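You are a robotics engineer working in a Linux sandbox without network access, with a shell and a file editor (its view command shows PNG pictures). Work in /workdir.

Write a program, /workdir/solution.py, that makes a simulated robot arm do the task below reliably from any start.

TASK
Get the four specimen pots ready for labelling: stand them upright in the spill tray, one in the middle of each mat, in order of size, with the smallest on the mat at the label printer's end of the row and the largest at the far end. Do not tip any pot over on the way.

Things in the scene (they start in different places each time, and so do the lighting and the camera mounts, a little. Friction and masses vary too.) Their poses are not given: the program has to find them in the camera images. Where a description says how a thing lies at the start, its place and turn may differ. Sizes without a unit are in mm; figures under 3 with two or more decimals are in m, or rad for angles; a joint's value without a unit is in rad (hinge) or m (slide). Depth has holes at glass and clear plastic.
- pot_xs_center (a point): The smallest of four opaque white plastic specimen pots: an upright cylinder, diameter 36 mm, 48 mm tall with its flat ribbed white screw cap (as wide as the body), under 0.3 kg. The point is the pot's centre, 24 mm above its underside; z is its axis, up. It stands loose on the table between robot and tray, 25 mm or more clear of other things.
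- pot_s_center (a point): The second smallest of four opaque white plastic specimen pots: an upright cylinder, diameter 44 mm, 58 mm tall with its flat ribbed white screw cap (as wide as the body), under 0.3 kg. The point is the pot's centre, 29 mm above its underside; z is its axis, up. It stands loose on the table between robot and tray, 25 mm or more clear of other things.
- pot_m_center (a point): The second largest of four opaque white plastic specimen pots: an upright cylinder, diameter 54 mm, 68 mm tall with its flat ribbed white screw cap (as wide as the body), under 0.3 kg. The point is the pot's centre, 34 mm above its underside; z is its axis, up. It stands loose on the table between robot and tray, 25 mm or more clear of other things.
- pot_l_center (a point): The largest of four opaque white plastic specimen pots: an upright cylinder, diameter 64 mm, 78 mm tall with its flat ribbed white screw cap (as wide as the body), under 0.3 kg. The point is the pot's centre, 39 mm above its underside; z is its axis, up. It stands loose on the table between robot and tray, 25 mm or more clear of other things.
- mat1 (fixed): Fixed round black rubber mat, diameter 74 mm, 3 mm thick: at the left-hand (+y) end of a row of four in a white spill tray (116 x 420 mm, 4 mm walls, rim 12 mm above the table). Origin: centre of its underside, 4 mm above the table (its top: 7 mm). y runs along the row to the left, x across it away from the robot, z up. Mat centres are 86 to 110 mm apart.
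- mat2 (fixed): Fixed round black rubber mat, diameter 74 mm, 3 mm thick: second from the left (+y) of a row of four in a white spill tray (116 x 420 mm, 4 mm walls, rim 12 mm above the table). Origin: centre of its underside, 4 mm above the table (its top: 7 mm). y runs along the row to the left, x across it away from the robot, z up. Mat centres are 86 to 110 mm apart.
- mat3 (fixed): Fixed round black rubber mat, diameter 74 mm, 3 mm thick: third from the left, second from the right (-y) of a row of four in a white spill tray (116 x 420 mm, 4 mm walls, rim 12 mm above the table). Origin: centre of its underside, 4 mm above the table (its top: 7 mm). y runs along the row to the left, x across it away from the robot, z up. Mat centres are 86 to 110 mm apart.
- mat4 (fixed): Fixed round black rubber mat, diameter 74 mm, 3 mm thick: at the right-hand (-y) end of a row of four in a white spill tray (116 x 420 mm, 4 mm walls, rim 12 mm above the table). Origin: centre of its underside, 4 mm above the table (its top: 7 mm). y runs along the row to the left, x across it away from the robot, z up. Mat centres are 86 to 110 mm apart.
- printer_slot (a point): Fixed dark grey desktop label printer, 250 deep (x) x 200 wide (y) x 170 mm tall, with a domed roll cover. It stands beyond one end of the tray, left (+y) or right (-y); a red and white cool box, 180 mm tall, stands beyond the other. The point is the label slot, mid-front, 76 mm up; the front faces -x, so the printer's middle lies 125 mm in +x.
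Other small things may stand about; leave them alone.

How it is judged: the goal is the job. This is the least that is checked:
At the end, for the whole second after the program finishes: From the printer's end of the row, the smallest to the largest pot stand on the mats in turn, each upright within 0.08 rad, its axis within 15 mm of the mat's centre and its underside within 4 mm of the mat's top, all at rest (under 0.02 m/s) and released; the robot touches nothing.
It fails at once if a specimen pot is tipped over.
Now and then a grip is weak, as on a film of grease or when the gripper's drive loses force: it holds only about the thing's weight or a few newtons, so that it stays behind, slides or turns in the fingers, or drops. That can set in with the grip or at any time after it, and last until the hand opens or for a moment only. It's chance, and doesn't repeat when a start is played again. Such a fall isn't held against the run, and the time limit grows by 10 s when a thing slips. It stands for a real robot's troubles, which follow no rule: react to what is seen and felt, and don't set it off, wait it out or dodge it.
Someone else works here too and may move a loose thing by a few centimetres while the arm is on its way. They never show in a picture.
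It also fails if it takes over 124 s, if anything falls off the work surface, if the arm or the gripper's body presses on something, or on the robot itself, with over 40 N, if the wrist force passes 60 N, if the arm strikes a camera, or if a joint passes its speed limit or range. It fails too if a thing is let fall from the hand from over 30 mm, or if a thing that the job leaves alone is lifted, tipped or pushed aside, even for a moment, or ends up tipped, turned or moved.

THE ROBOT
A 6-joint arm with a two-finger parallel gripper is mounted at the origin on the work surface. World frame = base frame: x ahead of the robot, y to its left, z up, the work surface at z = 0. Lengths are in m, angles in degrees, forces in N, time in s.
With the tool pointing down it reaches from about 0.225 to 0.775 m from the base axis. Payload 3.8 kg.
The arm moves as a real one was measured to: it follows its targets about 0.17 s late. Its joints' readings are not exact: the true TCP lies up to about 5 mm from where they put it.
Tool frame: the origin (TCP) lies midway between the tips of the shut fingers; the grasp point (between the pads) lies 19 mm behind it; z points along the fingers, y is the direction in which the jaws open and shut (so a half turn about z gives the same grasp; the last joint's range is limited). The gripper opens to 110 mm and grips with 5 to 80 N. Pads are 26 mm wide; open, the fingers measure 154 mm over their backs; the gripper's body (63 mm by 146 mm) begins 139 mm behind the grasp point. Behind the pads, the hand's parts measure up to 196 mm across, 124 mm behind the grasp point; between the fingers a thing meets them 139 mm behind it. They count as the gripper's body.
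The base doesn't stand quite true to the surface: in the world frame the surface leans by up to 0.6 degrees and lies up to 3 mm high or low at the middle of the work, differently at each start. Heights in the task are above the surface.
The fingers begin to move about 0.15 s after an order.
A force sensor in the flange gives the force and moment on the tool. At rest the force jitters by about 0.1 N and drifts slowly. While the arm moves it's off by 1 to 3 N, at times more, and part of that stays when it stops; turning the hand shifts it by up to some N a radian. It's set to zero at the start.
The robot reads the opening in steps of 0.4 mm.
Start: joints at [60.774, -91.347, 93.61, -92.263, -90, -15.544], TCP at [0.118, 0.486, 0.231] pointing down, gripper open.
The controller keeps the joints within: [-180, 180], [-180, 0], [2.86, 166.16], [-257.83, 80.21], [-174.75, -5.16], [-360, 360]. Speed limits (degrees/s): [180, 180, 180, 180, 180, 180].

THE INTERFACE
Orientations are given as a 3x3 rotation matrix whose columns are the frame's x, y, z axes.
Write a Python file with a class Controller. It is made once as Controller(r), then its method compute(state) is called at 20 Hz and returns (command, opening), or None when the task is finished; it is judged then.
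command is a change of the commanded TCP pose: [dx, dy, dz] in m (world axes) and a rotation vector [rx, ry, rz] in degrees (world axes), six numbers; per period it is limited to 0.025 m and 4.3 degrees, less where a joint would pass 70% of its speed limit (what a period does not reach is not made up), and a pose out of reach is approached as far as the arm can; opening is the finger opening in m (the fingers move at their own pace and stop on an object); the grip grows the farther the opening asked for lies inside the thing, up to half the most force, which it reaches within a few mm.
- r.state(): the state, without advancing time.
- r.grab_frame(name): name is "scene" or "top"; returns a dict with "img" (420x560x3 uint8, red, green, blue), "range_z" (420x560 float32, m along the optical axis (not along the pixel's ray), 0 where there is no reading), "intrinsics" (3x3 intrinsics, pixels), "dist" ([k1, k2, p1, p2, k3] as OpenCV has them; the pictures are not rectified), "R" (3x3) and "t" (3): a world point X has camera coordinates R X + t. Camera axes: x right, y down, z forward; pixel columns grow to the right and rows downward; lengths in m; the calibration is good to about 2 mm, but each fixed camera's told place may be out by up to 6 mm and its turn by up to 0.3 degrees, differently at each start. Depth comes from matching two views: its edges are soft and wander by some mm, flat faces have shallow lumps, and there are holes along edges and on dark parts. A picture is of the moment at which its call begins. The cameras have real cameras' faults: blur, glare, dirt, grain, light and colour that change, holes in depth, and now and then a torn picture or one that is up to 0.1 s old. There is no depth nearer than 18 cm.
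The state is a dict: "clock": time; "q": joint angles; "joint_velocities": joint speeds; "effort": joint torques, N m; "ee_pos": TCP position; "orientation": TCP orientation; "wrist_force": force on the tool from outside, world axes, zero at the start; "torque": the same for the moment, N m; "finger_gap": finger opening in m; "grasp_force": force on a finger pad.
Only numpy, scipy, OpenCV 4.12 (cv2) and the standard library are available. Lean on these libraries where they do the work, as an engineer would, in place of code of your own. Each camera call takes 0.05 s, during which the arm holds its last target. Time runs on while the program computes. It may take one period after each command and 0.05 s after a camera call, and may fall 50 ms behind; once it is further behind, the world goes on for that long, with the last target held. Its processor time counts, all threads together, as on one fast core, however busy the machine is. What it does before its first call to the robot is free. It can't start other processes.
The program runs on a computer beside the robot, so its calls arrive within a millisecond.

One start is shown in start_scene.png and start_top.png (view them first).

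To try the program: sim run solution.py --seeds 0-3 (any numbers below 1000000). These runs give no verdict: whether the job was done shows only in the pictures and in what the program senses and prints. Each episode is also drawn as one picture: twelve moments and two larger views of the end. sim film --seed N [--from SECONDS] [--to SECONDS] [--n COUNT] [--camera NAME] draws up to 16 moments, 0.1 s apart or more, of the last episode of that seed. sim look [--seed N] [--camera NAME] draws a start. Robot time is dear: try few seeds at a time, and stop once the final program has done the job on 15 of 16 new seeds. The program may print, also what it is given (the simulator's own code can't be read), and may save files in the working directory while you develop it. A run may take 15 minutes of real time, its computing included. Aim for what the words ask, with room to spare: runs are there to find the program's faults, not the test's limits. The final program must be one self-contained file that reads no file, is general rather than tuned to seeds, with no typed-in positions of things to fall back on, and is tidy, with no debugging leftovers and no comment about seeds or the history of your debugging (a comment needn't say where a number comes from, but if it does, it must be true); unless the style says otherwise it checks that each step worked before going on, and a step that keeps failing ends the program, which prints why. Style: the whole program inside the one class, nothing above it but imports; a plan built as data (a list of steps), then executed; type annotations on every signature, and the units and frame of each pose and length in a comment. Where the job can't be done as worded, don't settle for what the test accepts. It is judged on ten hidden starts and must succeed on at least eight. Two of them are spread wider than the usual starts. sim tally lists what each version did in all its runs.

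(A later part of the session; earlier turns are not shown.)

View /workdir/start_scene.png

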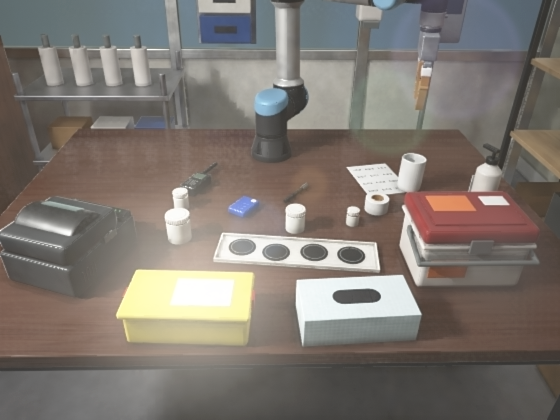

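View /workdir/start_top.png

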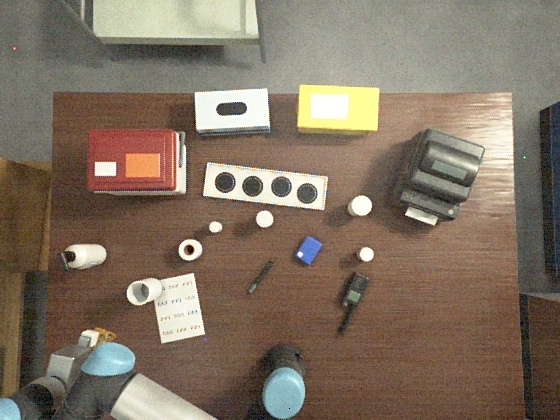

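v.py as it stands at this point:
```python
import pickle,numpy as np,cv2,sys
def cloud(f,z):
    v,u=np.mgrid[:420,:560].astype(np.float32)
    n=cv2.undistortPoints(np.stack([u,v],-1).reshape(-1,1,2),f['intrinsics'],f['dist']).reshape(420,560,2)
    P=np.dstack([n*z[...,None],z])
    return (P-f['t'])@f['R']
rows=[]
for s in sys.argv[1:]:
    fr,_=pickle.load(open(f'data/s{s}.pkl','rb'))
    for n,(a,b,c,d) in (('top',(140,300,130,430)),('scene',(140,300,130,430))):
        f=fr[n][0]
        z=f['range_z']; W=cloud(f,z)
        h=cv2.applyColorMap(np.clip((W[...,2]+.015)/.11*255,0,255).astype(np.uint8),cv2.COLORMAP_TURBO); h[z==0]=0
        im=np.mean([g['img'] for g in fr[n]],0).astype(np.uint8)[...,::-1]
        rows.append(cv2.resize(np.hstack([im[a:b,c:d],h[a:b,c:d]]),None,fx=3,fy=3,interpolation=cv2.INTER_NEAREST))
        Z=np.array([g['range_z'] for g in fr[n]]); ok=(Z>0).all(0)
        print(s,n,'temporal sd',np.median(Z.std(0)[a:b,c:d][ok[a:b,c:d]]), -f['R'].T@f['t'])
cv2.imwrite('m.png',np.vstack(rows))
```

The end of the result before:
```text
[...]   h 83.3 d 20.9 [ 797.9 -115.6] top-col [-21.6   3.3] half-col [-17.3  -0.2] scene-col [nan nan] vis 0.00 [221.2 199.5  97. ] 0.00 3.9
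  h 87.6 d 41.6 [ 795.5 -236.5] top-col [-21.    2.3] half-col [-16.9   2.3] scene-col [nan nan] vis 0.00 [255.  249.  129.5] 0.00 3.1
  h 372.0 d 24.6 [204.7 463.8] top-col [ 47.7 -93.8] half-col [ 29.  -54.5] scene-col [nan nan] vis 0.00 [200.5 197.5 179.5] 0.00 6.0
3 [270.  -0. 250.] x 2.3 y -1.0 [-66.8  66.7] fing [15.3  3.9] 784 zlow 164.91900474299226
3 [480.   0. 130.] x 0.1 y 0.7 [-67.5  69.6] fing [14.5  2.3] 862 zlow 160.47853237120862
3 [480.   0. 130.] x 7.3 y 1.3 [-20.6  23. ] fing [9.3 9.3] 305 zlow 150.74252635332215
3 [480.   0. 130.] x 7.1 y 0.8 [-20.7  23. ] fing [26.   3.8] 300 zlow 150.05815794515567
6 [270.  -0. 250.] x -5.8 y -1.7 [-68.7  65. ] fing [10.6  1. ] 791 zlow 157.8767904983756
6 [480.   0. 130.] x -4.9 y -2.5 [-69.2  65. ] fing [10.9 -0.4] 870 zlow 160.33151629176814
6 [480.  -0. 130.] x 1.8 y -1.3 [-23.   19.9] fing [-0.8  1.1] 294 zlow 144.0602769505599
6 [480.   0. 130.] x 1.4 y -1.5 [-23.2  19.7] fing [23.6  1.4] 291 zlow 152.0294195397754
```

```bash
cd /workdir; cat > solution.py <<'E'
from collections.abc import Callable, Generator
from dataclasses import dataclass

import cv2
import numpy as np
from scipy import ndimage


class Controller:
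    """Stands four specimen pots on the mats of a spill tray, smallest at the printer's end.

    Units are m, s, N and degrees. Two frames are used:
      world: the robot's base frame, as its joints report it.
      map:   x and y as the top camera reports them, z the height above the table.
    A pose is [x, y, z, yaw] of the TCP with the fingers pointing down; yaw is the direction
    of the jaws, counted about z from +x. Poses are in the map frame unless marked otherwise.
    """

    Command = tuple[np.ndarray, float]  # change of pose (m, degrees, world axes), opening (m)
    Motion = Generator[Command, None, None]

    # The things (lengths in m, heights above the table).
    POT_NAMES = ("smallest", "second smallest", "second largest", "largest")
    POT_RADII = (0.018, 0.022, 0.027, 0.032)
    POT_HEIGHTS = (0.048, 0.058, 0.068, 0.078)
    MAT_RADIUS = 0.037
    MAT_TOP = 0.007
    TRAY_HALF = np.array([0.058, 0.210])  # across and along the row
    FLAT = 0.015  # anything lower counts as table or tray

    # The hand (m, tool frame). A finger is a stack of discs: distance of the centre
    # behind the pad's face, height above the tip, radius.
    FINGER_DISCS = ((0.011, 0.0, 0.015), (0.018, 0.040, 0.018), (0.025, 0.065, 0.022))
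    BODY_DISC = (0.045, 0.158, 0.040)  # one each side: distance from the axis, height, radius
    BODY_FACE = 0.025  # from the tool's axis to the broad face of the body
    BODY_BAND = (0.175, 0.215)  # heights above the tip at which that face is flat
    FULL_OPENING = 0.110

    # The map's grid (m, map frame).
    GRID_ORIGIN = np.array([0.15, -0.75])
    GRID_SHAPE = (200, 375)
    CELL = 0.004
    LEVELS = np.arange(0.015, 0.22, 0.01)  # heights at which free room is worked out
    WORK_CENTRE = np.array([0.5, 0.0])

    # Handling (m, m/s, degrees/s, N).
    LOOKOUT = np.array([0.27, 0.0, 0.25, 90.0])  # pose that leaves both cameras a free view
    HOVER = 0.115  # height of the tips from which a pot is approached
    GRIP_DEPTH = 0.022  # tips below a pot's top
    FINGER_PLAY = 0.014  # between each open pad and the pot
    SQUEEZE = 0.004  # opening asked for inside the pot's diameter
    LIFTS = (0.038, 0.065, 0.095, 0.125, 0.2)  # heights of a carried pot's underside
    MARGIN = 0.010  # least room kept round the hand and its load
    FREE_SPEED, NEAR_SPEED, CARRY_SPEED, TOUCH_SPEED = 0.40, 0.10, 0.14, 0.012
    TURN_RATE = 75.0
    TOUCH_FORCE, BUMP_FORCE = 4.0, 12.0
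    PLACE_TOLERANCE = 0.007  # pot's axis from the mat's centre
    PERIOD = 0.05  # s
    MAX_TRIES = 5

    class StepFailed(Exception):
        """A step did not have the effect it should have; the message says why."""

    @dataclass
    class Step:
        """One entry of the plan."""

        action: Callable[..., "Controller.Motion"]
        pot: int | None = None  # index by size, smallest first
        retry_from: int = 0  # how many steps to go back when it fails
        failures: int = 0

    class Camera:
        """A fixed camera whose depth is turned into points: x, y as told, z above the table."""

        def __init__(self, robot: object, name: str) -> None:
            self.robot, self.name = robot, name
            frame = robot.grab_frame(name)
            self.intrinsics, self.distortion = frame["intrinsics"], frame["dist"]
            rows, cols = frame["range_z"].shape
            pixels = np.dstack(np.meshgrid(np.arange(cols), np.arange(rows))).astype(np.float32)
            flat = cv2.undistortPoints(pixels.reshape(-1, 1, 2), self.intrinsics, self.distortion)
            self.bearings = np.dstack([flat.reshape(rows, cols, 2), np.ones((rows, cols))])
            self.axes = np.array(frame["R"])  # camera coordinates @ axes -> world directions
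            self.origin = -self.axes.T @ frame["t"]  # m
            self.rays = (self.bearings @ self.axes).astype(np.float32)
            self.slope = np.zeros(2)  # of the table: m of world z per m of x and of y
            self.image = self.depth = self.cloud = np.empty(0)  # the last survey

        def grab(self, count: int) -> tuple[np.ndarray, np.ndarray]:
            """Median picture and depth (m, NaN in holes) of an odd number of frames."""
            frames = [self.robot.grab_frame(self.name) for _ in range(count)]
            image = np.sort([f["img"] for f in frames], axis=0)[count // 2]
            depths = np.sort([f["range_z"] for f in frames], axis=0)
            holes = (depths == 0).sum(axis=0)
            middle = np.minimum((count + holes) // 2, count - 1)
            depth = np.take_along_axis(depths, middle[None], axis=0)[0]
            return image, np.where(holes <= count // 2, depth, np.float32("nan"))

        def survey(self, count: int) -> None:
            """Take the view that things are found in and later views are compared with."""
            self.image, self.depth = self.grab(count)
            self.cloud = self.points(self.depth)

        def points(self, depth: np.ndarray) -> np.ndarray:
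            """The point (m) seen in each pixel."""
            return self.rays * depth[..., None] + self.origin.astype(np.float32)

        def on_plane(self, height: float) -> np.ndarray:
            """Where (x, y in m) each pixel's ray is at a height (m) above the table."""
            return self.points((height - self.origin[2]) / self.rays[..., 2])[..., :2]

        def pixels(self, points: np.ndarray) -> np.ndarray:
            """The (column, row) at which each point (m) is seen."""
            local = (points.reshape(-1, 3) - self.origin) @ np.linalg.inv(self.axes)
            found, _ = cv2.projectPoints(
                local, np.zeros(3), np.zeros(3), self.intrinsics, self.distortion)
            return found.reshape(*points.shape[:-1], 2).astype(np.float32)

        def level(self, centre: np.ndarray) -> None:
            """Fit the table's plane round centre (x, y in m) and count heights from it."""
            points = self.cloud[::2, ::2].reshape(-1, 3) - np.append(centre, 0.0)
            points = points[(np.abs(points) < (0.28, 0.5, 0.03)).all(axis=1)]
            terms = np.column_stack([points[:, :2], np.ones(len(points))])
            plane = np.array([0.0, 0.0, np.median(points[:, 2])])
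            for tolerance in (0.012, 0.007, 0.004, 0.004):  # m
                near = np.abs(terms @ plane - points[:, 2]) < tolerance
                plane = np.linalg.lstsq(terms[near], points[near, 2], rcond=None)[0]
            self.slope = self.slope + plane[:2]
            self.origin[2] -= plane @ np.append(self.origin[:2] - centre, 1.0)
            self.axes[:, 2] -= self.axes[:, :2] @ plane[:2]
            self.rays = (self.bearings @ self.axes).astype(np.float32)
            self.cloud = self.points(self.depth)

    def __init__(self, r: object) -> None:
        self.robot = r
        self.state = r.state()
        self.top, self.scene = self.Camera(r, "top"), self.Camera(r, "scene")
        jaws = np.asarray(self.state["orientation"])[:, 1]
        yaw = np.degrees(np.arctan2(jaws[1], jaws[0])) % 360
        self.commanded = np.append(self.state["ee_pos"], yaw)  # pose, world frame
        self.opening = self.FULL_OPENING  # m
        self.offset = np.zeros(2)  # m: map x, y minus world x, y
        self.slope = np.zeros(2)  # of the table: m of world z per m of x and of y
        self.cells = self.GRID_ORIGIN + self.CELL * np.dstack(np.indices(self.GRID_SHAPE))  # x, y
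        self.heights = np.zeros(self.GRID_SHAPE, np.float32)  # m, per cell
        self.room = np.empty(0)  # m to the nearest obstacle, per level and cell
        self.mats = np.empty((0, 2))  # x, y (m, map frame), the printer's end first
        self.row = np.zeros(2)  # unit vector along the row, away from the printer
        self.pots = np.empty((0, 2))  # x, y (m, map frame), the smallest first
        self.aims = np.empty((0, 2))  # x, y (m, map frame) at which each pot is set down
        self.place_yaw = 0.0
        self.held: int | None = None  # the pot in the hand
        self.held_gap = 0.0  # m, the fingers' gap on it
        self.held_force = 0.0  # N, a pad's force on it
        self.plan = [self.Step(self._find_tray), self.Step(self._calibrate),
                     self.Step(self._plan_transfers)]
        self.execution = self._execute()

    def compute(self, state: dict) -> Command | None:
        self.state = state
        return next(self.execution, None)

    # ---- The plan ----

    def _execute(self) -> Motion:
        """Work through the plan, going back when a step fails and giving up if it keeps failing."""
        index = 0
        while index < len(self.plan):
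            step = self.plan[index]
            name = step.action.__name__.strip("_").replace("_", " ")
            if step.pot is not None:
                name += f" ({self.POT_NAMES[step.pot]} pot)"
            try:
                yield from step.action() if step.pot is None else step.action(step.pot)
                index += 1
            except self.StepFailed as failure:
                step.failures += 1
                print(f"{self.state['clock']:.1f} s: {name} failed: {failure}")
                yield from self._recover()
                if step.failures >= self.MAX_TRIES:
                    print(f"Giving up: {name} failed {step.failures} times: {failure}")
                    return
                index -= step.retry_from
        print(f"Done; pots stand {np.round(1000 * self._misses(), 1)} mm from their mats' centres")

    def _transfer_steps(self, pot: int) -> list[Step]:
        """The steps that take one pot to its mat; a failure starts them afresh."""
        actions = (self._approach, self._grip, self._carry, self._set_down, self._check_placed)
        steps = [self.Step(action, pot, back + 1) for back, action in enumerate(actions)]
        return [self.Step(self._survey)] + steps

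    def _plan_transfers(self) -> Motion:
        """Add the transfers, the pot nearest the tray first: it hides and blocks the others."""
        yield from self._survey()
        for pot in np.argsort(np.abs(self._in_tray_frame(self.pots)[:, 0])):
            self.plan += self._transfer_steps(int(pot))
        self.plan.append(self.Step(self._check_all))

    # ---- The steps ----

    def _find_tray(self) -> Motion:
        """Level both cameras on the table, then find the mats and the printer's end."""
        yield from self._withdraw()
        for camera in (self.top, self.scene):
            camera.survey(5)
            camera.level(self.WORK_CENTRE)
        self.slope = (self.top.slope + self.scene.slope) / 2
        self.mats = self._order_from_printer(self._find_mats())
        self.row = (self.mats[-1] - self.mats[0]) / np.linalg.norm(self.mats[-1] - self.mats[0])
        self.aims = self.mats.copy()

    def _calibrate(self) -> Motion:
        """Tie the map to the robot: the scene camera sees both the pots and the hand's body."""
        yield from self._survey()
        shifts = [seen - self.pots[pot] for pot in range(len(self.pots))
                  if (seen := self._pot_from_side(pot)) is not None]
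        if not shifts:
            raise self.StepFailed("the scene camera has no clear view of any pot")
        spot = (self.pots.mean(axis=0) + self.mats.mean(axis=0)) / 2
        yield from self._swoop(np.array([*spot, self.HOVER + 0.02, self.LOOKOUT[3]]))
        tcp = self.state["ee_pos"]
        points = self.scene.points(self.scene.grab(5)[1]).reshape(-1, 3) - tcp
        face = points[(np.abs(points[:, 0] - self.BODY_FACE) < 0.03) & (np.abs(points[:, 1]) < 0.1)
                      & (points[:, 2] > self.BODY_BAND[0]) & (points[:, 2] < self.BODY_BAND[1])]
        if len(face) < 300:
            raise self.StepFailed("the scene camera does not see the hand")
        hand = np.array([np.median(face[:, 0]) - self.BODY_FACE, face[:, 1].mean()])
        offset = hand - np.median(shifts, axis=0)
        if np.linalg.norm(offset) > 0.025:
            raise self.StepFailed("cameras and robot disagree by more than they can")
        self.offset = offset

    def _survey(self) -> Motion:
        """With the arm out of the way, map the table's heights and find the pots."""
        if np.abs(self._pose() - self.LOOKOUT).max() < 0.002 and self.state["clock"] < self.fresh:
            return
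        yield from self._withdraw()
        self.top.survey(5)
        self.scene.survey(3)
        points = self.top.cloud[self.top.cloud[..., 2] < self.LEVELS[-1]]
        cells = np.rint((points[:, :2] - self.GRID_ORIGIN) / self.CELL).astype(int)
        inside = ((cells >= 0) & (cells < self.GRID_SHAPE)).all(axis=1)
        self.heights[:] = 0.0
        np.maximum.at(self.heights, tuple(cells[inside].T), points[inside, 2])
        self.heights = cv2.medianBlur(self.heights, 3)
        self.pots = np.array([self._find_pot(pot) for pot in range(len(self.POT_RADII))])
        self.fresh = self.robot.state()["clock"] + 0.2

    fresh = 0.0

    def _approach(self, pot: int) -> Motion:
        """Bring the open fingers down round the pot, watching for anything being moved."""
        self._map_room(pot)
        self.opening = 2 * (self.POT_RADII[pot] + self.FINGER_PLAY)
        across = np.degrees(np.arctan2(self.row[1], self.row[0])) % 180 + 90
        self.place_yaw = self._best_yaw(self.aims[pot], self._grip_height(pot, self.MAT_TOP), across)
        height = self._grip_height(pot, float(self._base(self.pots[pot])))
        yaw = self._best_yaw(self.pots[pot], height, self.place_yaw)
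        yield from self._swoop(np.array([*self.pots[pot], self.HOVER, yaw]))
        if self._disturbed(self.scene) or self._disturbed(self.top):
            raise self.StepFailed("something has been moved")
        force = self.state["wrist_force"]
        goal = np.array([*self.pots[pot], height, yaw])
        for tick, command in enumerate(self._follow([goal], self.NEAR_SPEED)):
            yield command
            if np.linalg.norm(self.state["wrist_force"] - force) > self.BUMP_FORCE:
                raise self.StepFailed("the fingers met something on the way down")
            if tick % 5 == 4 and self._disturbed(self.scene):
                raise self.StepFailed("something has been moved")

    def _grip(self, pot: int) -> Motion:
        """Close on the pot and check that what is held has its width."""
        diameter = 2 * self.POT_RADII[pot]
        while self.opening > diameter - self.SQUEEZE:
            self.opening = max(self.opening - 0.003, diameter - self.SQUEEZE)
            yield from self._wait(self.PERIOD)
        yield from self._wait(0.5)
        gap, force = self.state["finger_gap"], self.state["grasp_force"]
        if abs(gap - diameter) > 0.003 or force < 8.0:
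            raise self.StepFailed(f"the fingers stopped at {1000 * gap:.0f} mm with {force:.0f} N")
        self.held, self.held_gap, self.held_force = pot, gap, force

    def _carry(self, pot: int) -> Motion:
        """Lift the pot and take it above its mat, as low as the things on the way allow."""
        route = self._route(pot)
        for command in self._follow(route[:1], self.NEAR_SPEED):
            yield command
            self._check_grip()
        for tick, command in enumerate(self._follow(route[1:], self.CARRY_SPEED)):
            yield command
            self._check_grip()
            if tick % 8 == 0 and self._disturbed(self.scene):
                raise self.StepFailed("something has been moved")

    def _set_down(self, pot: int) -> Motion:
        """Lower the pot until the mat is felt, and let go."""
        if not (yield from self._touch_down(self._grip_height(pot, self.MAT_TOP))):
            raise self.StepFailed("the mat was not felt")
        yield from self._release()

    def _check_placed(self, pot: int) -> Motion:
        """Look whether the pot stands in the middle of its mat; aim off for a near miss."""
        yield from self._survey()
        miss = self._misses()[pot]
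        print(f"{self.state['clock']:.1f} s: {self.POT_NAMES[pot]} pot is {1000 * miss:.1f} mm off")
        if miss > self.PLACE_TOLERANCE:
            if miss < 2 * self.PLACE_TOLERANCE:
                self.aims[pot] -= (self.pots[pot] - self.mats[pot]) / 2
            raise self.StepFailed(f"it stands {1000 * miss:.0f} mm from the mat's centre")

    def _check_all(self) -> Motion:
        """Check the whole row, and add a transfer for any pot that has been moved since."""
        yield from self._survey()
        strays = np.flatnonzero(self._misses() > 1.4 * self.PLACE_TOLERANCE)
        for pot in strays:
            self.plan += self._transfer_steps(int(pot))
        if len(strays):
            self.plan.append(self.Step(self._check_all))

    def _recover(self) -> Motion:
        """After a failure: set down whatever is still held, and free the fingers."""
        yield from self._wait(0.25)
        if self.held is not None and self.state["grasp_force"] > 0.2:
            yield from self._touch_down(self._grip_height(self.held, 0.0))
        if self.held is not None:
            yield from self._release()
        elif self.state["grasp_force"] > 0.2:
            self.opening = min(self.state["finger_gap"] + 2 * self.FINGER_PLAY, self.FULL_OPENING)
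            yield from self._wait(0.5)
        self.fresh = 0.0

    # ---- Moving and feeling ----

    def _pose(self) -> np.ndarray:
        """The commanded pose, map frame."""
        return self.commanded + self._map_shift(self.commanded)

    def _map_shift(self, pose: np.ndarray) -> np.ndarray:
        """Map pose minus world pose, near a pose of either frame."""
        return np.array([*self.offset, -self.slope @ (pose[:2] - self.WORK_CENTRE), 0.0])

    def _command(self, pose: np.ndarray) -> Command:
        """The command that makes a pose the arm's target."""
        change = pose - self._map_shift(pose) - self.commanded
        self.commanded = self.commanded + change
        return np.array([*change[:3], 0.0, 0.0, change[3]]), self.opening

    def _wait(self, seconds: float) -> Motion:
        for _ in range(round(seconds / self.PERIOD)):
            yield np.zeros(6), self.opening

    def _follow(self, poses: list[np.ndarray] | np.ndarray, speed: float) -> Motion:
        """Move through poses at a speed (m/s), easing in and out, and check the arrival."""
        path = np.vstack([self._pose(), poses])
        legs = np.diff(path, axis=0)
        durations = np.maximum(np.linalg.norm(legs[:, :3], axis=1) / speed,
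                               np.abs(legs[:, 3]) / self.TURN_RATE)
        times = np.append(0.0, np.cumsum(durations + 1e-9))
        ease = 3  # periods either side of the smoothing window's middle
        ticks = self.PERIOD * np.arange(1 - ease, np.ceil(times[-1] / self.PERIOD) + ease + 1)
        track = np.column_stack([np.interp(ticks, times, column) for column in path.T])
        for pose in ndimage.uniform_filter1d(track, 2 * ease + 1, axis=0, mode="nearest"):
            yield self._command(pose)
        for _ in range(20):
            if np.linalg.norm(self.state["ee_pos"] - self.commanded[:3]) < 0.001:
                return
            yield from self._wait(self.PERIOD)
        self.commanded[:3] = self.state["ee_pos"]
        raise self.StepFailed("the arm did not reach its target")

    def _swoop(self, goal: np.ndarray) -> Motion:
        """Go to a pose by way of the lookout's height, which clears everything on the table."""
        start = self._pose()
        up, over = start.copy(), goal.copy()
        up[2] = over[2] = self.LOOKOUT[2]
        yield from self._follow([up, over, goal], self.FREE_SPEED)

    def _withdraw(self) -> Motion:
        """Go to the lookout, unless the arm is there."""
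        if np.abs(self._pose() - self.LOOKOUT).max() > 0.002:
            yield from self._swoop(self.LOOKOUT)

    def _check_grip(self) -> None:
        if self.state["grasp_force"] < 0.4 * self.held_force:
            raise self.StepFailed("the grip gave way")

    def _touch_down(self, height: float) -> Generator[Command, None, bool]:
        """Lower the held pot until it is felt to stand, expected with the tips at a height (m)."""
        pose = self._pose()
        if pose[2] > height + self.LIFTS[0]:
            pose[2] = height + self.LIFTS[0]
            yield from self._follow([pose], self.NEAR_SPEED)
        forces = [self.state["wrist_force"][2]]
        while pose[2] > height - 0.010:
            pose[2] -= self.TOUCH_SPEED * self.PERIOD * (2 if pose[2] > height + 0.010 else 1)
            yield self._command(pose)
            forces.append(self.state["wrist_force"][2])
            if forces[-1] - np.median(forces[-12:]) > self.TOUCH_FORCE:
                pose[2] += self.state["ee_pos"][2] - self.commanded[2]
                yield self._command(pose)
                return True
        return False

    def _release(self) -> Motion:
        """Open the fingers and draw them up clear of the pot."""
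        self.opening = 2 * (self.POT_RADII[self.held] + self.FINGER_PLAY)
        self.held = None
        yield from self._wait(0.55)

    # ---- Choosing grips and routes ----

    def _grip_height(self, pot: int, base: float) -> float:
        """Height (m) of the tips on a pot whose underside is at height base (m)."""
        return base + self.POT_HEIGHTS[pot] - self.GRIP_DEPTH

    def _map_room(self, pot: int) -> None:
        """Work out the free room at each level, leaving out the pot about to be moved."""
        own = np.linalg.norm(self.cells - self.pots[pot], axis=-1) < self.POT_RADII[pot] + 0.018
        heights = np.where(own, 0.0, self.heights)
        self.room = self.CELL * np.array([
            cv2.distanceTransform((heights < level).astype(np.uint8), cv2.DIST_L2, 5)
            for level in self.LEVELS])

    def _room_at(self, xy: np.ndarray, height: np.ndarray) -> np.ndarray:
        """Distance (m) from points to the nearest thing that comes near their height (m)."""
        level = np.clip(np.searchsorted(self.LEVELS, height - 0.005) - 1, 0, len(self.LEVELS) - 1)
        cell = np.rint((xy - self.GRID_ORIGIN) / self.CELL).astype(int)
        cell = np.clip(cell, 0, np.subtract(self.GRID_SHAPE, 1))
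        return self.room[level, cell[..., 0], cell[..., 1]]

    def _hand_room(self, poses: np.ndarray, gap: float) -> np.ndarray:
        """Free room (m) round the hand at each pose, with the fingers a gap (m) apart."""
        yaw = np.radians(poses[..., 3])
        jaws = np.stack([np.cos(yaw), np.sin(yaw)], axis=-1)
        discs = [(gap / 2 + back, up, radius) for back, up, radius in self.FINGER_DISCS]
        return np.min([self._room_at(poses[..., :2] + side * out * jaws, poses[..., 2] + up) - radius
                       for out, up, radius in [*discs, self.BODY_DISC] for side in (-1, 1)], axis=0)

    def _best_yaw(self, xy: np.ndarray, height: float, liked: float) -> float:
        """The yaw nearest a liked one that leaves the open fingers room at xy and height (m)."""
        turns = np.arange(-90.0, 90.0, 5.0)
        poses = np.array([[*xy, height, liked + turn] for turn in turns])
        room = self._hand_room(poses, self.opening)
        best = np.argmax(np.minimum(room, 2.5 * self.MARGIN) - 5e-5 * np.abs(turns))
        if room[best] < 0.0:
            raise self.StepFailed("there is no room for the fingers")
        return liked + turns[best]

    def _route(self, pot: int) -> np.ndarray:
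        """Poses of the lowest clear curve from above the gripped pot to above its mat."""
        start, radius = self._pose(), self.POT_RADII[pot]
        goal = np.array([*self.aims[pot], 0.0, self.place_yaw])
        share = np.linspace(0.0, 1.0, 40)[:, None]
        bends = np.array([[0.0, 0.0]] + [[size * np.cos(angle), size * np.sin(angle)]
                                         for size in (0.08, 0.16, 0.26)  # m
                                         for angle in np.radians(np.arange(0, 360, 30))])
        across = np.array([self.row[1], -self.row[0]])
        entries = np.outer((0.0, 0.1, 0.2), -np.sign(across[0]) * across)  # m, before the mat
        first = np.repeat(start[:2] + bends, len(entries), axis=0)[:, None]
        second = np.tile(goal[:2] + entries, (len(bends), 1))[:, None]
        curves = np.tile(start + share * (goal - start), (len(first), 1, 1))
        curves[..., :2] = ((1 - share) ** 3 * start[:2] + 3 * share * (1 - share) ** 2 * first
                           + 3 * share ** 2 * (1 - share) * second + share ** 3 * goal[:2])
        strides = np.linalg.norm(np.diff(curves[..., :2], axis=1), axis=-1)
        reach = np.linalg.norm(curves[..., :2], axis=-1)
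        reachable = ((reach > 0.26) & (reach < 0.77)).all(axis=1)
        rim = np.abs((np.abs(self._in_tray_frame(curves[..., :2])) - self.TRAY_HALF).max(axis=-1))
        for lift in self.LIFTS:
            curves[..., 2] = self._grip_height(pot, lift)
            sagged = np.full(reach.shape, lift - self.GRIP_DEPTH)
            room = np.minimum(self._hand_room(curves, 2 * radius),
                              self._room_at(curves[..., :2], sagged) - radius)
            clear = reachable & (room.min(axis=1) > self.MARGIN)
            if clear.any():
                risk = 1 + np.clip(0.04 - room, 0.0, None) / 0.01 + 3 * (rim < radius)
                cost = (strides * risk[:, 1:]).sum(axis=1)
                return curves[np.argmin(np.where(clear, cost, np.inf))]
        raise self.StepFailed("there is no clear way to the mat")

    # ---- Seeing ----

    def _in_tray_frame(self, xy: np.ndarray) -> np.ndarray:
        """Map points (m) as distances across and along the row from the tray's middle."""
        return (xy - self.mats.mean(axis=0)) @ np.array([[self.row[1], -self.row[0]], self.row]).T

    def _base(self, xy: np.ndarray) -> np.ndarray:
        """Height (m) of what a pot stands on at map points (m)."""
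        return self.MAT_TOP * (np.abs(self._in_tray_frame(xy)) < self.TRAY_HALF).all(axis=-1)

    def _misses(self) -> np.ndarray:
        """Each pot's distance (m) from the centre of its mat."""
        return np.linalg.norm(self.pots - self.mats, axis=1)

    @staticmethod
    def _annulus(inner: float, outer: float, size: int) -> np.ndarray:
        """Averaging kernel, 2 * size + 1 cells wide, between two radii (cells)."""
        distance = np.hypot(*np.ogrid[-size:size + 1, -size:size + 1])
        kernel = ((distance >= inner) & (distance <= outer)).astype(np.float32)
        return kernel / kernel.sum()

    def _find_mats(self) -> np.ndarray:
        """Centres (x, y in m, map frame) of four dark discs on white, from right to left."""
        plane = np.dstack([self.cells, np.full(self.GRID_SHAPE, self.MAT_TOP)])
        zoom = 2
        pixels = cv2.resize(self.top.pixels(plane), None, fx=zoom, fy=zoom)
        places = cv2.resize(self.cells, None, fx=zoom, fy=zoom)
        grey = cv2.remap(self.top.image.mean(axis=2, dtype=np.float32), pixels, None, cv2.INTER_LINEAR)
        raised = cv2.remap(self.top.cloud[..., 2], pixels, None, cv2.INTER_NEAREST) > 0.025
        radius = self.MAT_RADIUS * zoom / self.CELL
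        size = int(1.3 * radius)
        disc = self._annulus(0, radius, size)
        score = cv2.filter2D(grey, -1, self._annulus(radius, 1.25 * radius, size) - disc)
        score[cv2.filter2D(raised.astype(np.float32), -1, disc) > 0.2] = 0.0
        mats = []
        for _ in self.POT_RADII:
            peak = np.unravel_index(np.argmax(score), score.shape)
            distance = np.linalg.norm(places - places[peak], axis=-1)
            weight = np.clip(score - 0.8 * score[peak], 0.0, None) * (distance < 0.015)
            mats.append(np.average(places.reshape(-1, 2), axis=0, weights=weight.ravel() + 1e-12))
            score[distance < 2 * self.MAT_RADIUS] = 0.0
        mats = np.array(mats)[np.argsort(np.array(mats)[:, 1])]
        spacing = np.linalg.norm(np.diff(mats, axis=0), axis=1)
        crooked = np.linalg.svd(mats - mats.mean(axis=0), compute_uv=False)[1] > 0.03
        if crooked or spacing.min() < 0.078 or spacing.max() > 0.12:
            raise self.StepFailed("no row of four mats is seen")
        return mats

    def _order_from_printer(self, mats: np.ndarray) -> np.ndarray:
        """The mats (m, map frame), starting at the end whose tall neighbour is not red."""
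        cloud, middle = self.top.cloud, mats.mean(axis=0)
        tall = ((cloud[..., 2] > 0.11) & (cloud[..., 2] < 0.2)
                & (np.abs(cloud[..., 0] - middle[0]) < 0.25) & (np.abs(cloud[..., 1]) < 0.8))
        redness = []
        for side in (cloud[..., 1] < mats[0, 1], cloud[..., 1] > mats[-1, 1]):
            colours = self.top.image[tall & side].astype(float)
            if len(colours) < 300:
                raise self.StepFailed("printer and cool box are not both seen")
            redness.append(np.median((colours[:, 0] - colours[:, 1]) / (colours.sum(axis=1) + 1)))
        if abs(redness[0] - redness[1]) < 0.05:
            raise self.StepFailed("the printer cannot be told from the cool box")
        return mats if redness[0] < redness[1] else mats[::-1]

    def _find_pot(self, pot: int) -> np.ndarray:
        """Axis (x, y in m, map frame) of the free-standing white disc of a pot's size and height."""
        radius, height = self.POT_RADII[pot], self.POT_HEIGHTS[pot]
        base = self._base(self.cells)
        excess = self.heights - base - height
        cells, size = radius / self.CELL, int(radius / self.CELL) + 4
        lid = cv2.filter2D(np.float32(np.abs(excess) < 0.0055), -1, self._annulus(0, cells - 1, size))
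        around = cv2.filter2D(np.float32(excess > -0.01), -1, self._annulus(cells + 1.5, cells + 3, size))
        score = cv2.blur(lid - 2 * around, (3, 3))
        peak = np.unravel_index(np.argmax(score), score.shape)
        centre, floor = self.cells[peak], base[peak]
        column, row = np.rint(self.top.pixels(np.append(centre, floor + height))).astype(int)
        window = np.s_[max(row - 25, 0):row + 26, max(column - 25, 0):column + 26]
        colour = np.median(self.top.image[row - 2:row + 3, column - 2:column + 3], axis=(0, 1))
        if score[peak] < 0.45 or colour.min() < max(0.7 * colour.max(), 100):
            raise self.StepFailed(f"the {self.POT_NAMES[pot]} pot is not seen standing upright")
        # The outline of the pot's upper half is centred on its axis at three quarters of its height.
        seen = self.top.cloud[window][..., 2]
        nearest = ndimage.distance_transform_edt(
            np.isnan(seen), return_distances=False, return_indices=True)
        outline = self.top.on_plane(floor + 0.75 * height)[window][seen[tuple(nearest)] > floor + height / 2]
        for _ in range(3):
            centre = outline[np.linalg.norm(outline - centre, axis=1) < radius + 0.012].mean(axis=0)
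        return centre

    def _pot_from_side(self, pot: int) -> np.ndarray | None:
        """A pot's axis (x, y in m) as the scene camera places it, or None if partly hidden."""
        radius, height, centre = self.POT_RADII[pot], self.POT_HEIGHTS[pot], self.pots[pot]
        cloud = self.scene.cloud
        points = cloud[(cloud[..., 2] > self.FLAT) & (cloud[..., 2] < height + 0.008)]
        sight = self.scene.origin - np.append(centre, height / 2)
        toward = sight[:2] / np.linalg.norm(sight[:2])
        axes = np.array([toward, [-toward[1], toward[0]]])
        for reach in (0.02, 0.015, 0.012, 0.012):  # m beyond the pot's side
            own = points[np.linalg.norm(points[:, :2] - centre, axis=1) < radius + reach]
            forward, sideways = axes @ (own[:, :2] - centre).T
            wall = (own[:, 2] < height - 0.012) & (np.abs(sideways) < 0.6 * radius)
            if wall.sum() < 10:
                return None
            ahead = np.median(forward[wall] - np.sqrt(radius ** 2 - sideways[wall] ** 2))
            centre = centre + np.array([ahead, sideways.mean()]) @ axes
        distance = np.linalg.norm(sight)
        area = (2 * radius * (height - self.FLAT) * np.linalg.norm(sight[:2])
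                + np.pi * radius ** 2 * sight[2]) / distance
        share = len(own) / (area * (self.scene.intrinsics[0, 0] / distance) ** 2)
        return centre if 0.75 < share < 1.15 else None

    def _disturbed(self, camera: Camera) -> bool:
        """Whether something on the table has been moved since the survey, twice running."""
        return self._changed(camera) and self._changed(camera)

    def _changed(self, camera: Camera) -> bool:
        """Whether a new frame shows a thing gone from its place, or one that was not there."""
        depth = camera.grab(1)[1]
        block = np.ones((3, 3), np.uint8)
        farthest = cv2.dilate(np.nan_to_num(camera.depth, nan=9.0), block)
        nearest = cv2.erode(np.nan_to_num(camera.depth, nan=0.0), block)
        gone, come = depth > farthest + 0.012, depth < nearest - 0.012
        tcp = self.state["ee_pos"]
        for mask, ranges, is_new in ((gone, camera.depth, False), (come, depth, True)):
            points = camera.rays[mask] * ranges[mask][:, None] + camera.origin
            counts = ((np.abs(points[:, :2] - self.WORK_CENTRE) < (0.25, 0.55)).all(axis=1)
                      & (points[:, 2] > self.FLAT) & (points[:, 2] < 0.09))
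            if is_new:
                by_hand = np.linalg.norm(points[:, :2] - tcp[:2], axis=1) < 0.12
                counts &= ~by_hand | ((points[:, 2] < tcp[2] - 0.02) & (self.held is None))
            elif self.held is not None:
                left = np.linalg.norm(points[:, :2] - self.pots[self.held], axis=1)
                counts &= left > self.POT_RADII[self.held] + 0.03
            mask[mask] = counts
        return cv2.morphologyEx(np.uint8(gone | come), cv2.MORPH_OPEN, block).sum() > 20
E
cat > devtail.py <<'E'


import pickle as _pk, time as _t
_Base = Controller
class Controller(_Base):
    def __init__(s, r):
        s.log=[]; s.tag='data/r_%d'%_t.time_ns(); s.snaps=[]
        super().__init__(r)
    def _find_tray(s):
        yield from super()._find_tray()
        print('mats',(s.mats*1e3).round().tolist())
    def _calibrate(s):
        yield from super()._calibrate()
        print('offset',(s.offset*1e3).round(1),'pots',(s.pots*1e3).round().tolist(), 'shifts',[None if (v:=s._pot_from_side(p)) is None else ((v-s.pots[p])*1e3).round(1).tolist() for p in range(4)])
    def _route(s,pot):
        R=super()._route(pot)
        print('  %.1f route pot %d lift %.0f len %.0f yaw %.0f>%.0f gap %.1f f %.1f'%(s.state['clock'],pot,1e3*(R[0,2]-s._grip_height(pot,0)),1e3*np.linalg.norm(np.diff(R[:,:2],axis=0),axis=1).sum(),R[0,3],R[-1,3],s.state['finger_gap']*1e3,s.state['grasp_force']))
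        return R
    def _check_placed(s,pot):
        try: yield from super()._check_placed(pot)
        finally: print('  res',((s.pots[pot]-s.mats[pot])*1e3).round(1))
    def _survey(s):
        try: yield from super()._survey()
        finally:
            if not s.snaps or s.snaps[-1][2] is not s.top.depth: s.snaps.append((s.state['clock'],s.top.image,s.top.depth,s.scene.image,s.scene.depth))
    def compute(s,st):
        s.log.append([st['clock'],*st['ee_pos'],*s.commanded,*st['wrist_force'],st['finger_gap'],st['grasp_force'],s.opening,-1 if s.held is None else s.held,*st['torque']])
        c=super().compute(st)
        if c is None or (st['clock']>122 and len(s.log)%20==0):
            print(s.tag)
            cams={n:dict(K=c_.intrinsics,d=c_.distortion,axes=c_.axes,origin=c_.origin) for n,c_ in (('top',s.top),('scene',s.scene))}
            _pk.dump((np.array(s.log),s.snaps[:16],cams,s.mats),open(s.tag+'.pkl','wb'))
        return c
E
cat > dev.sh <<'E'
cat solution.py devtail.py > dev.py; sim run dev.py --seeds $1 | grep -v "drawn, pic"
E
cat > off.py <<'E'
import pickle,numpy as np,time,itertools
from solution import Controller
np.set_printoptions(precision=1,suppress=True,linewidth=170)
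class R:
    def __init__(s,fr,st): s.it={k:itertools.cycle(v) for k,v in fr.items()}; s.st=st
    def state(s): return s.st
    def grab_frame(s,n): return next(s.it[n])
for s in range(8):
    fr,st=pickle.load(open(f'data/s{s}.pkl','rb'))
    c=Controller(R(fr,st)); c._withdraw=lambda:iter(())
    t=time.time(); list(c._find_tray()); t1=time.time(); list(c._survey()); t2=time.time()
    print(s,(c.mats*1e3).ravel(),(c.pots*1e3).ravel(),'%.2f %.2f'%(t1-t,t2-t1))
    print('   ',[None if (v:=c._pot_from_side(p)) is None else ((v-c.pots[p])*1e3).round(1).tolist() for p in range(4)])
    t=time.time(); print('   ',[c._changed(c.scene) for i in range(6)],[c._changed(c.top) for i in range(6)],(time.time()-t)/12)
E
python3 off.py
```

```text
0 [ 691.6   88.3  685.5   -4.9  681.9 -101.3  677.  -201.1] [ 574.8  193.8  489.5  -66.   466.  -149.2  432.   343. ] 0.22 0.12
    [[-14.7, 1.3], [-14.3, -0.7], [-16.0, -2.5], [-14.2, 3.9]]
    [np.False_, np.False_, np.False_, np.False_, np.False_, np.False_] [np.False_, np.False_, np.False_, np.False_, np.False_, np.False_] 0.004551291465759277
1 [ 497.   177.3  532.7   77.3  538.7  -14.4  563.  -106.9] [ 383.1 -250.5  425.9  -16.9  443.8  347.   426.4 -112.5] 0.22 0.12
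    [[4.4, -9.6], [5.4, -8.2], [4.2, -11.2], [8.1, -5.8]]
    [np.False_, np.False_, np.False_, np.False_, np.False_, np.False_] [np.False_, np.False_, np.False_, np.False_, np.False_, np.False_] 0.004424134890238444
2 [ 665.7 -208.3  679.8 -108.9  693.4  -16.5  715.8   80.6] [ 522.4 -176.4  427.8 -185.2  558.4  183.3  378.4 -443. ] 0.23 0.13
    [[-5.9, 4.1], [-5.5, 2.1], [-7.7, 2.2], None]
    [np.False_, np.False_, np.False_, np.False_, np.False_, np.False_] [np.False_, np.False_, np.False_, np.False_, np.False_, np.False_] 0.004238307476043701
3 [ 659.2 -120.8  670.3  -24.7  666.6   74.6  677.2  174.2] [ 408.  -258.9  416.9   86.4  459.4  -72.7  535.7  124.6] 0.22 0.13
    [[2.8, 2.5], [2.1, 1.9], [4.5, 1.5], [1.6, 2.4]]
    [np.False_, np.False_, np.False_, np.False_, np.False_, np.False_] [np.False_, np.False_, np.False_, np.False_, np.False_, np.False_] 0.004346311092376709
4 [ 677.3  116.5  672.8   19.8  678.7  -76.6  676.5 -181.9] [ 480.3  243.5  344.3 -269.2  437.4  -69.2  468.1 -312.8] 0.20 0.11
    [[0.7, 1.4], [2.7, -2.2], [-0.3, -1.5], [4.8, -1.6]]
    [np.False_, np.False_, np.False_, np.False_, np.False_, np.False_] [np.False_, np.False_, np.False_, np.False_, np.False_, np.False_] 0.00421742598215739
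5 [ 528.6 -119.1  564.5  -32.9  591.5   65.8  616.7  156. ] [ 408.7 -189.   459.    23.5  428.   -64.7  459.2  105.8] 0.21 0.11
    [[1.8, -6.8], [2.2, -4.7], [2.7, -3.4], [-1.1, -5.5]]
    [np.False_, np.False_, np.False_, np.False_, np.False_, np.False_] [np.False_, np.False_, np.False_, np.False_, np.False_, np.False_] 0.003921647866566976
6 [ 576.9 -244.8  576.8 -146.9  567.3  -39.1  577.1   53.3] [ 320.9 -284.3  453.3  295.4  455.7  192.3  443.5 -273.4] 0.22 0.12
    [None, [6.7, -0.1], [7.0, -0.2], [7.0, 0.3]]
    [np.False_, np.False_, np.False_, np.False_, np.False_, np.False_] [np.False_, np.False_, np.False_, np.False_, np.False_, np.False_] 0.003996868928273519
7 [ 578.8 -159.3  602.7  -62.8  630.1   20.2  654.2  117.4] [ 516.1  329.9  392.6 -298.6  407.4 -186.8  447.2  -63.8] 0.21 0.12
    [[-0.6, 5.6], None, [-1.3, 7.0], [-0.5, 5.2]]
    [np.False_, np.False_, np.False_, np.False_, np.False_, np.False_] [np.False_, np.False_, np.False_, np.False_, np.False_, np.False_] 0.004036426544189453
```

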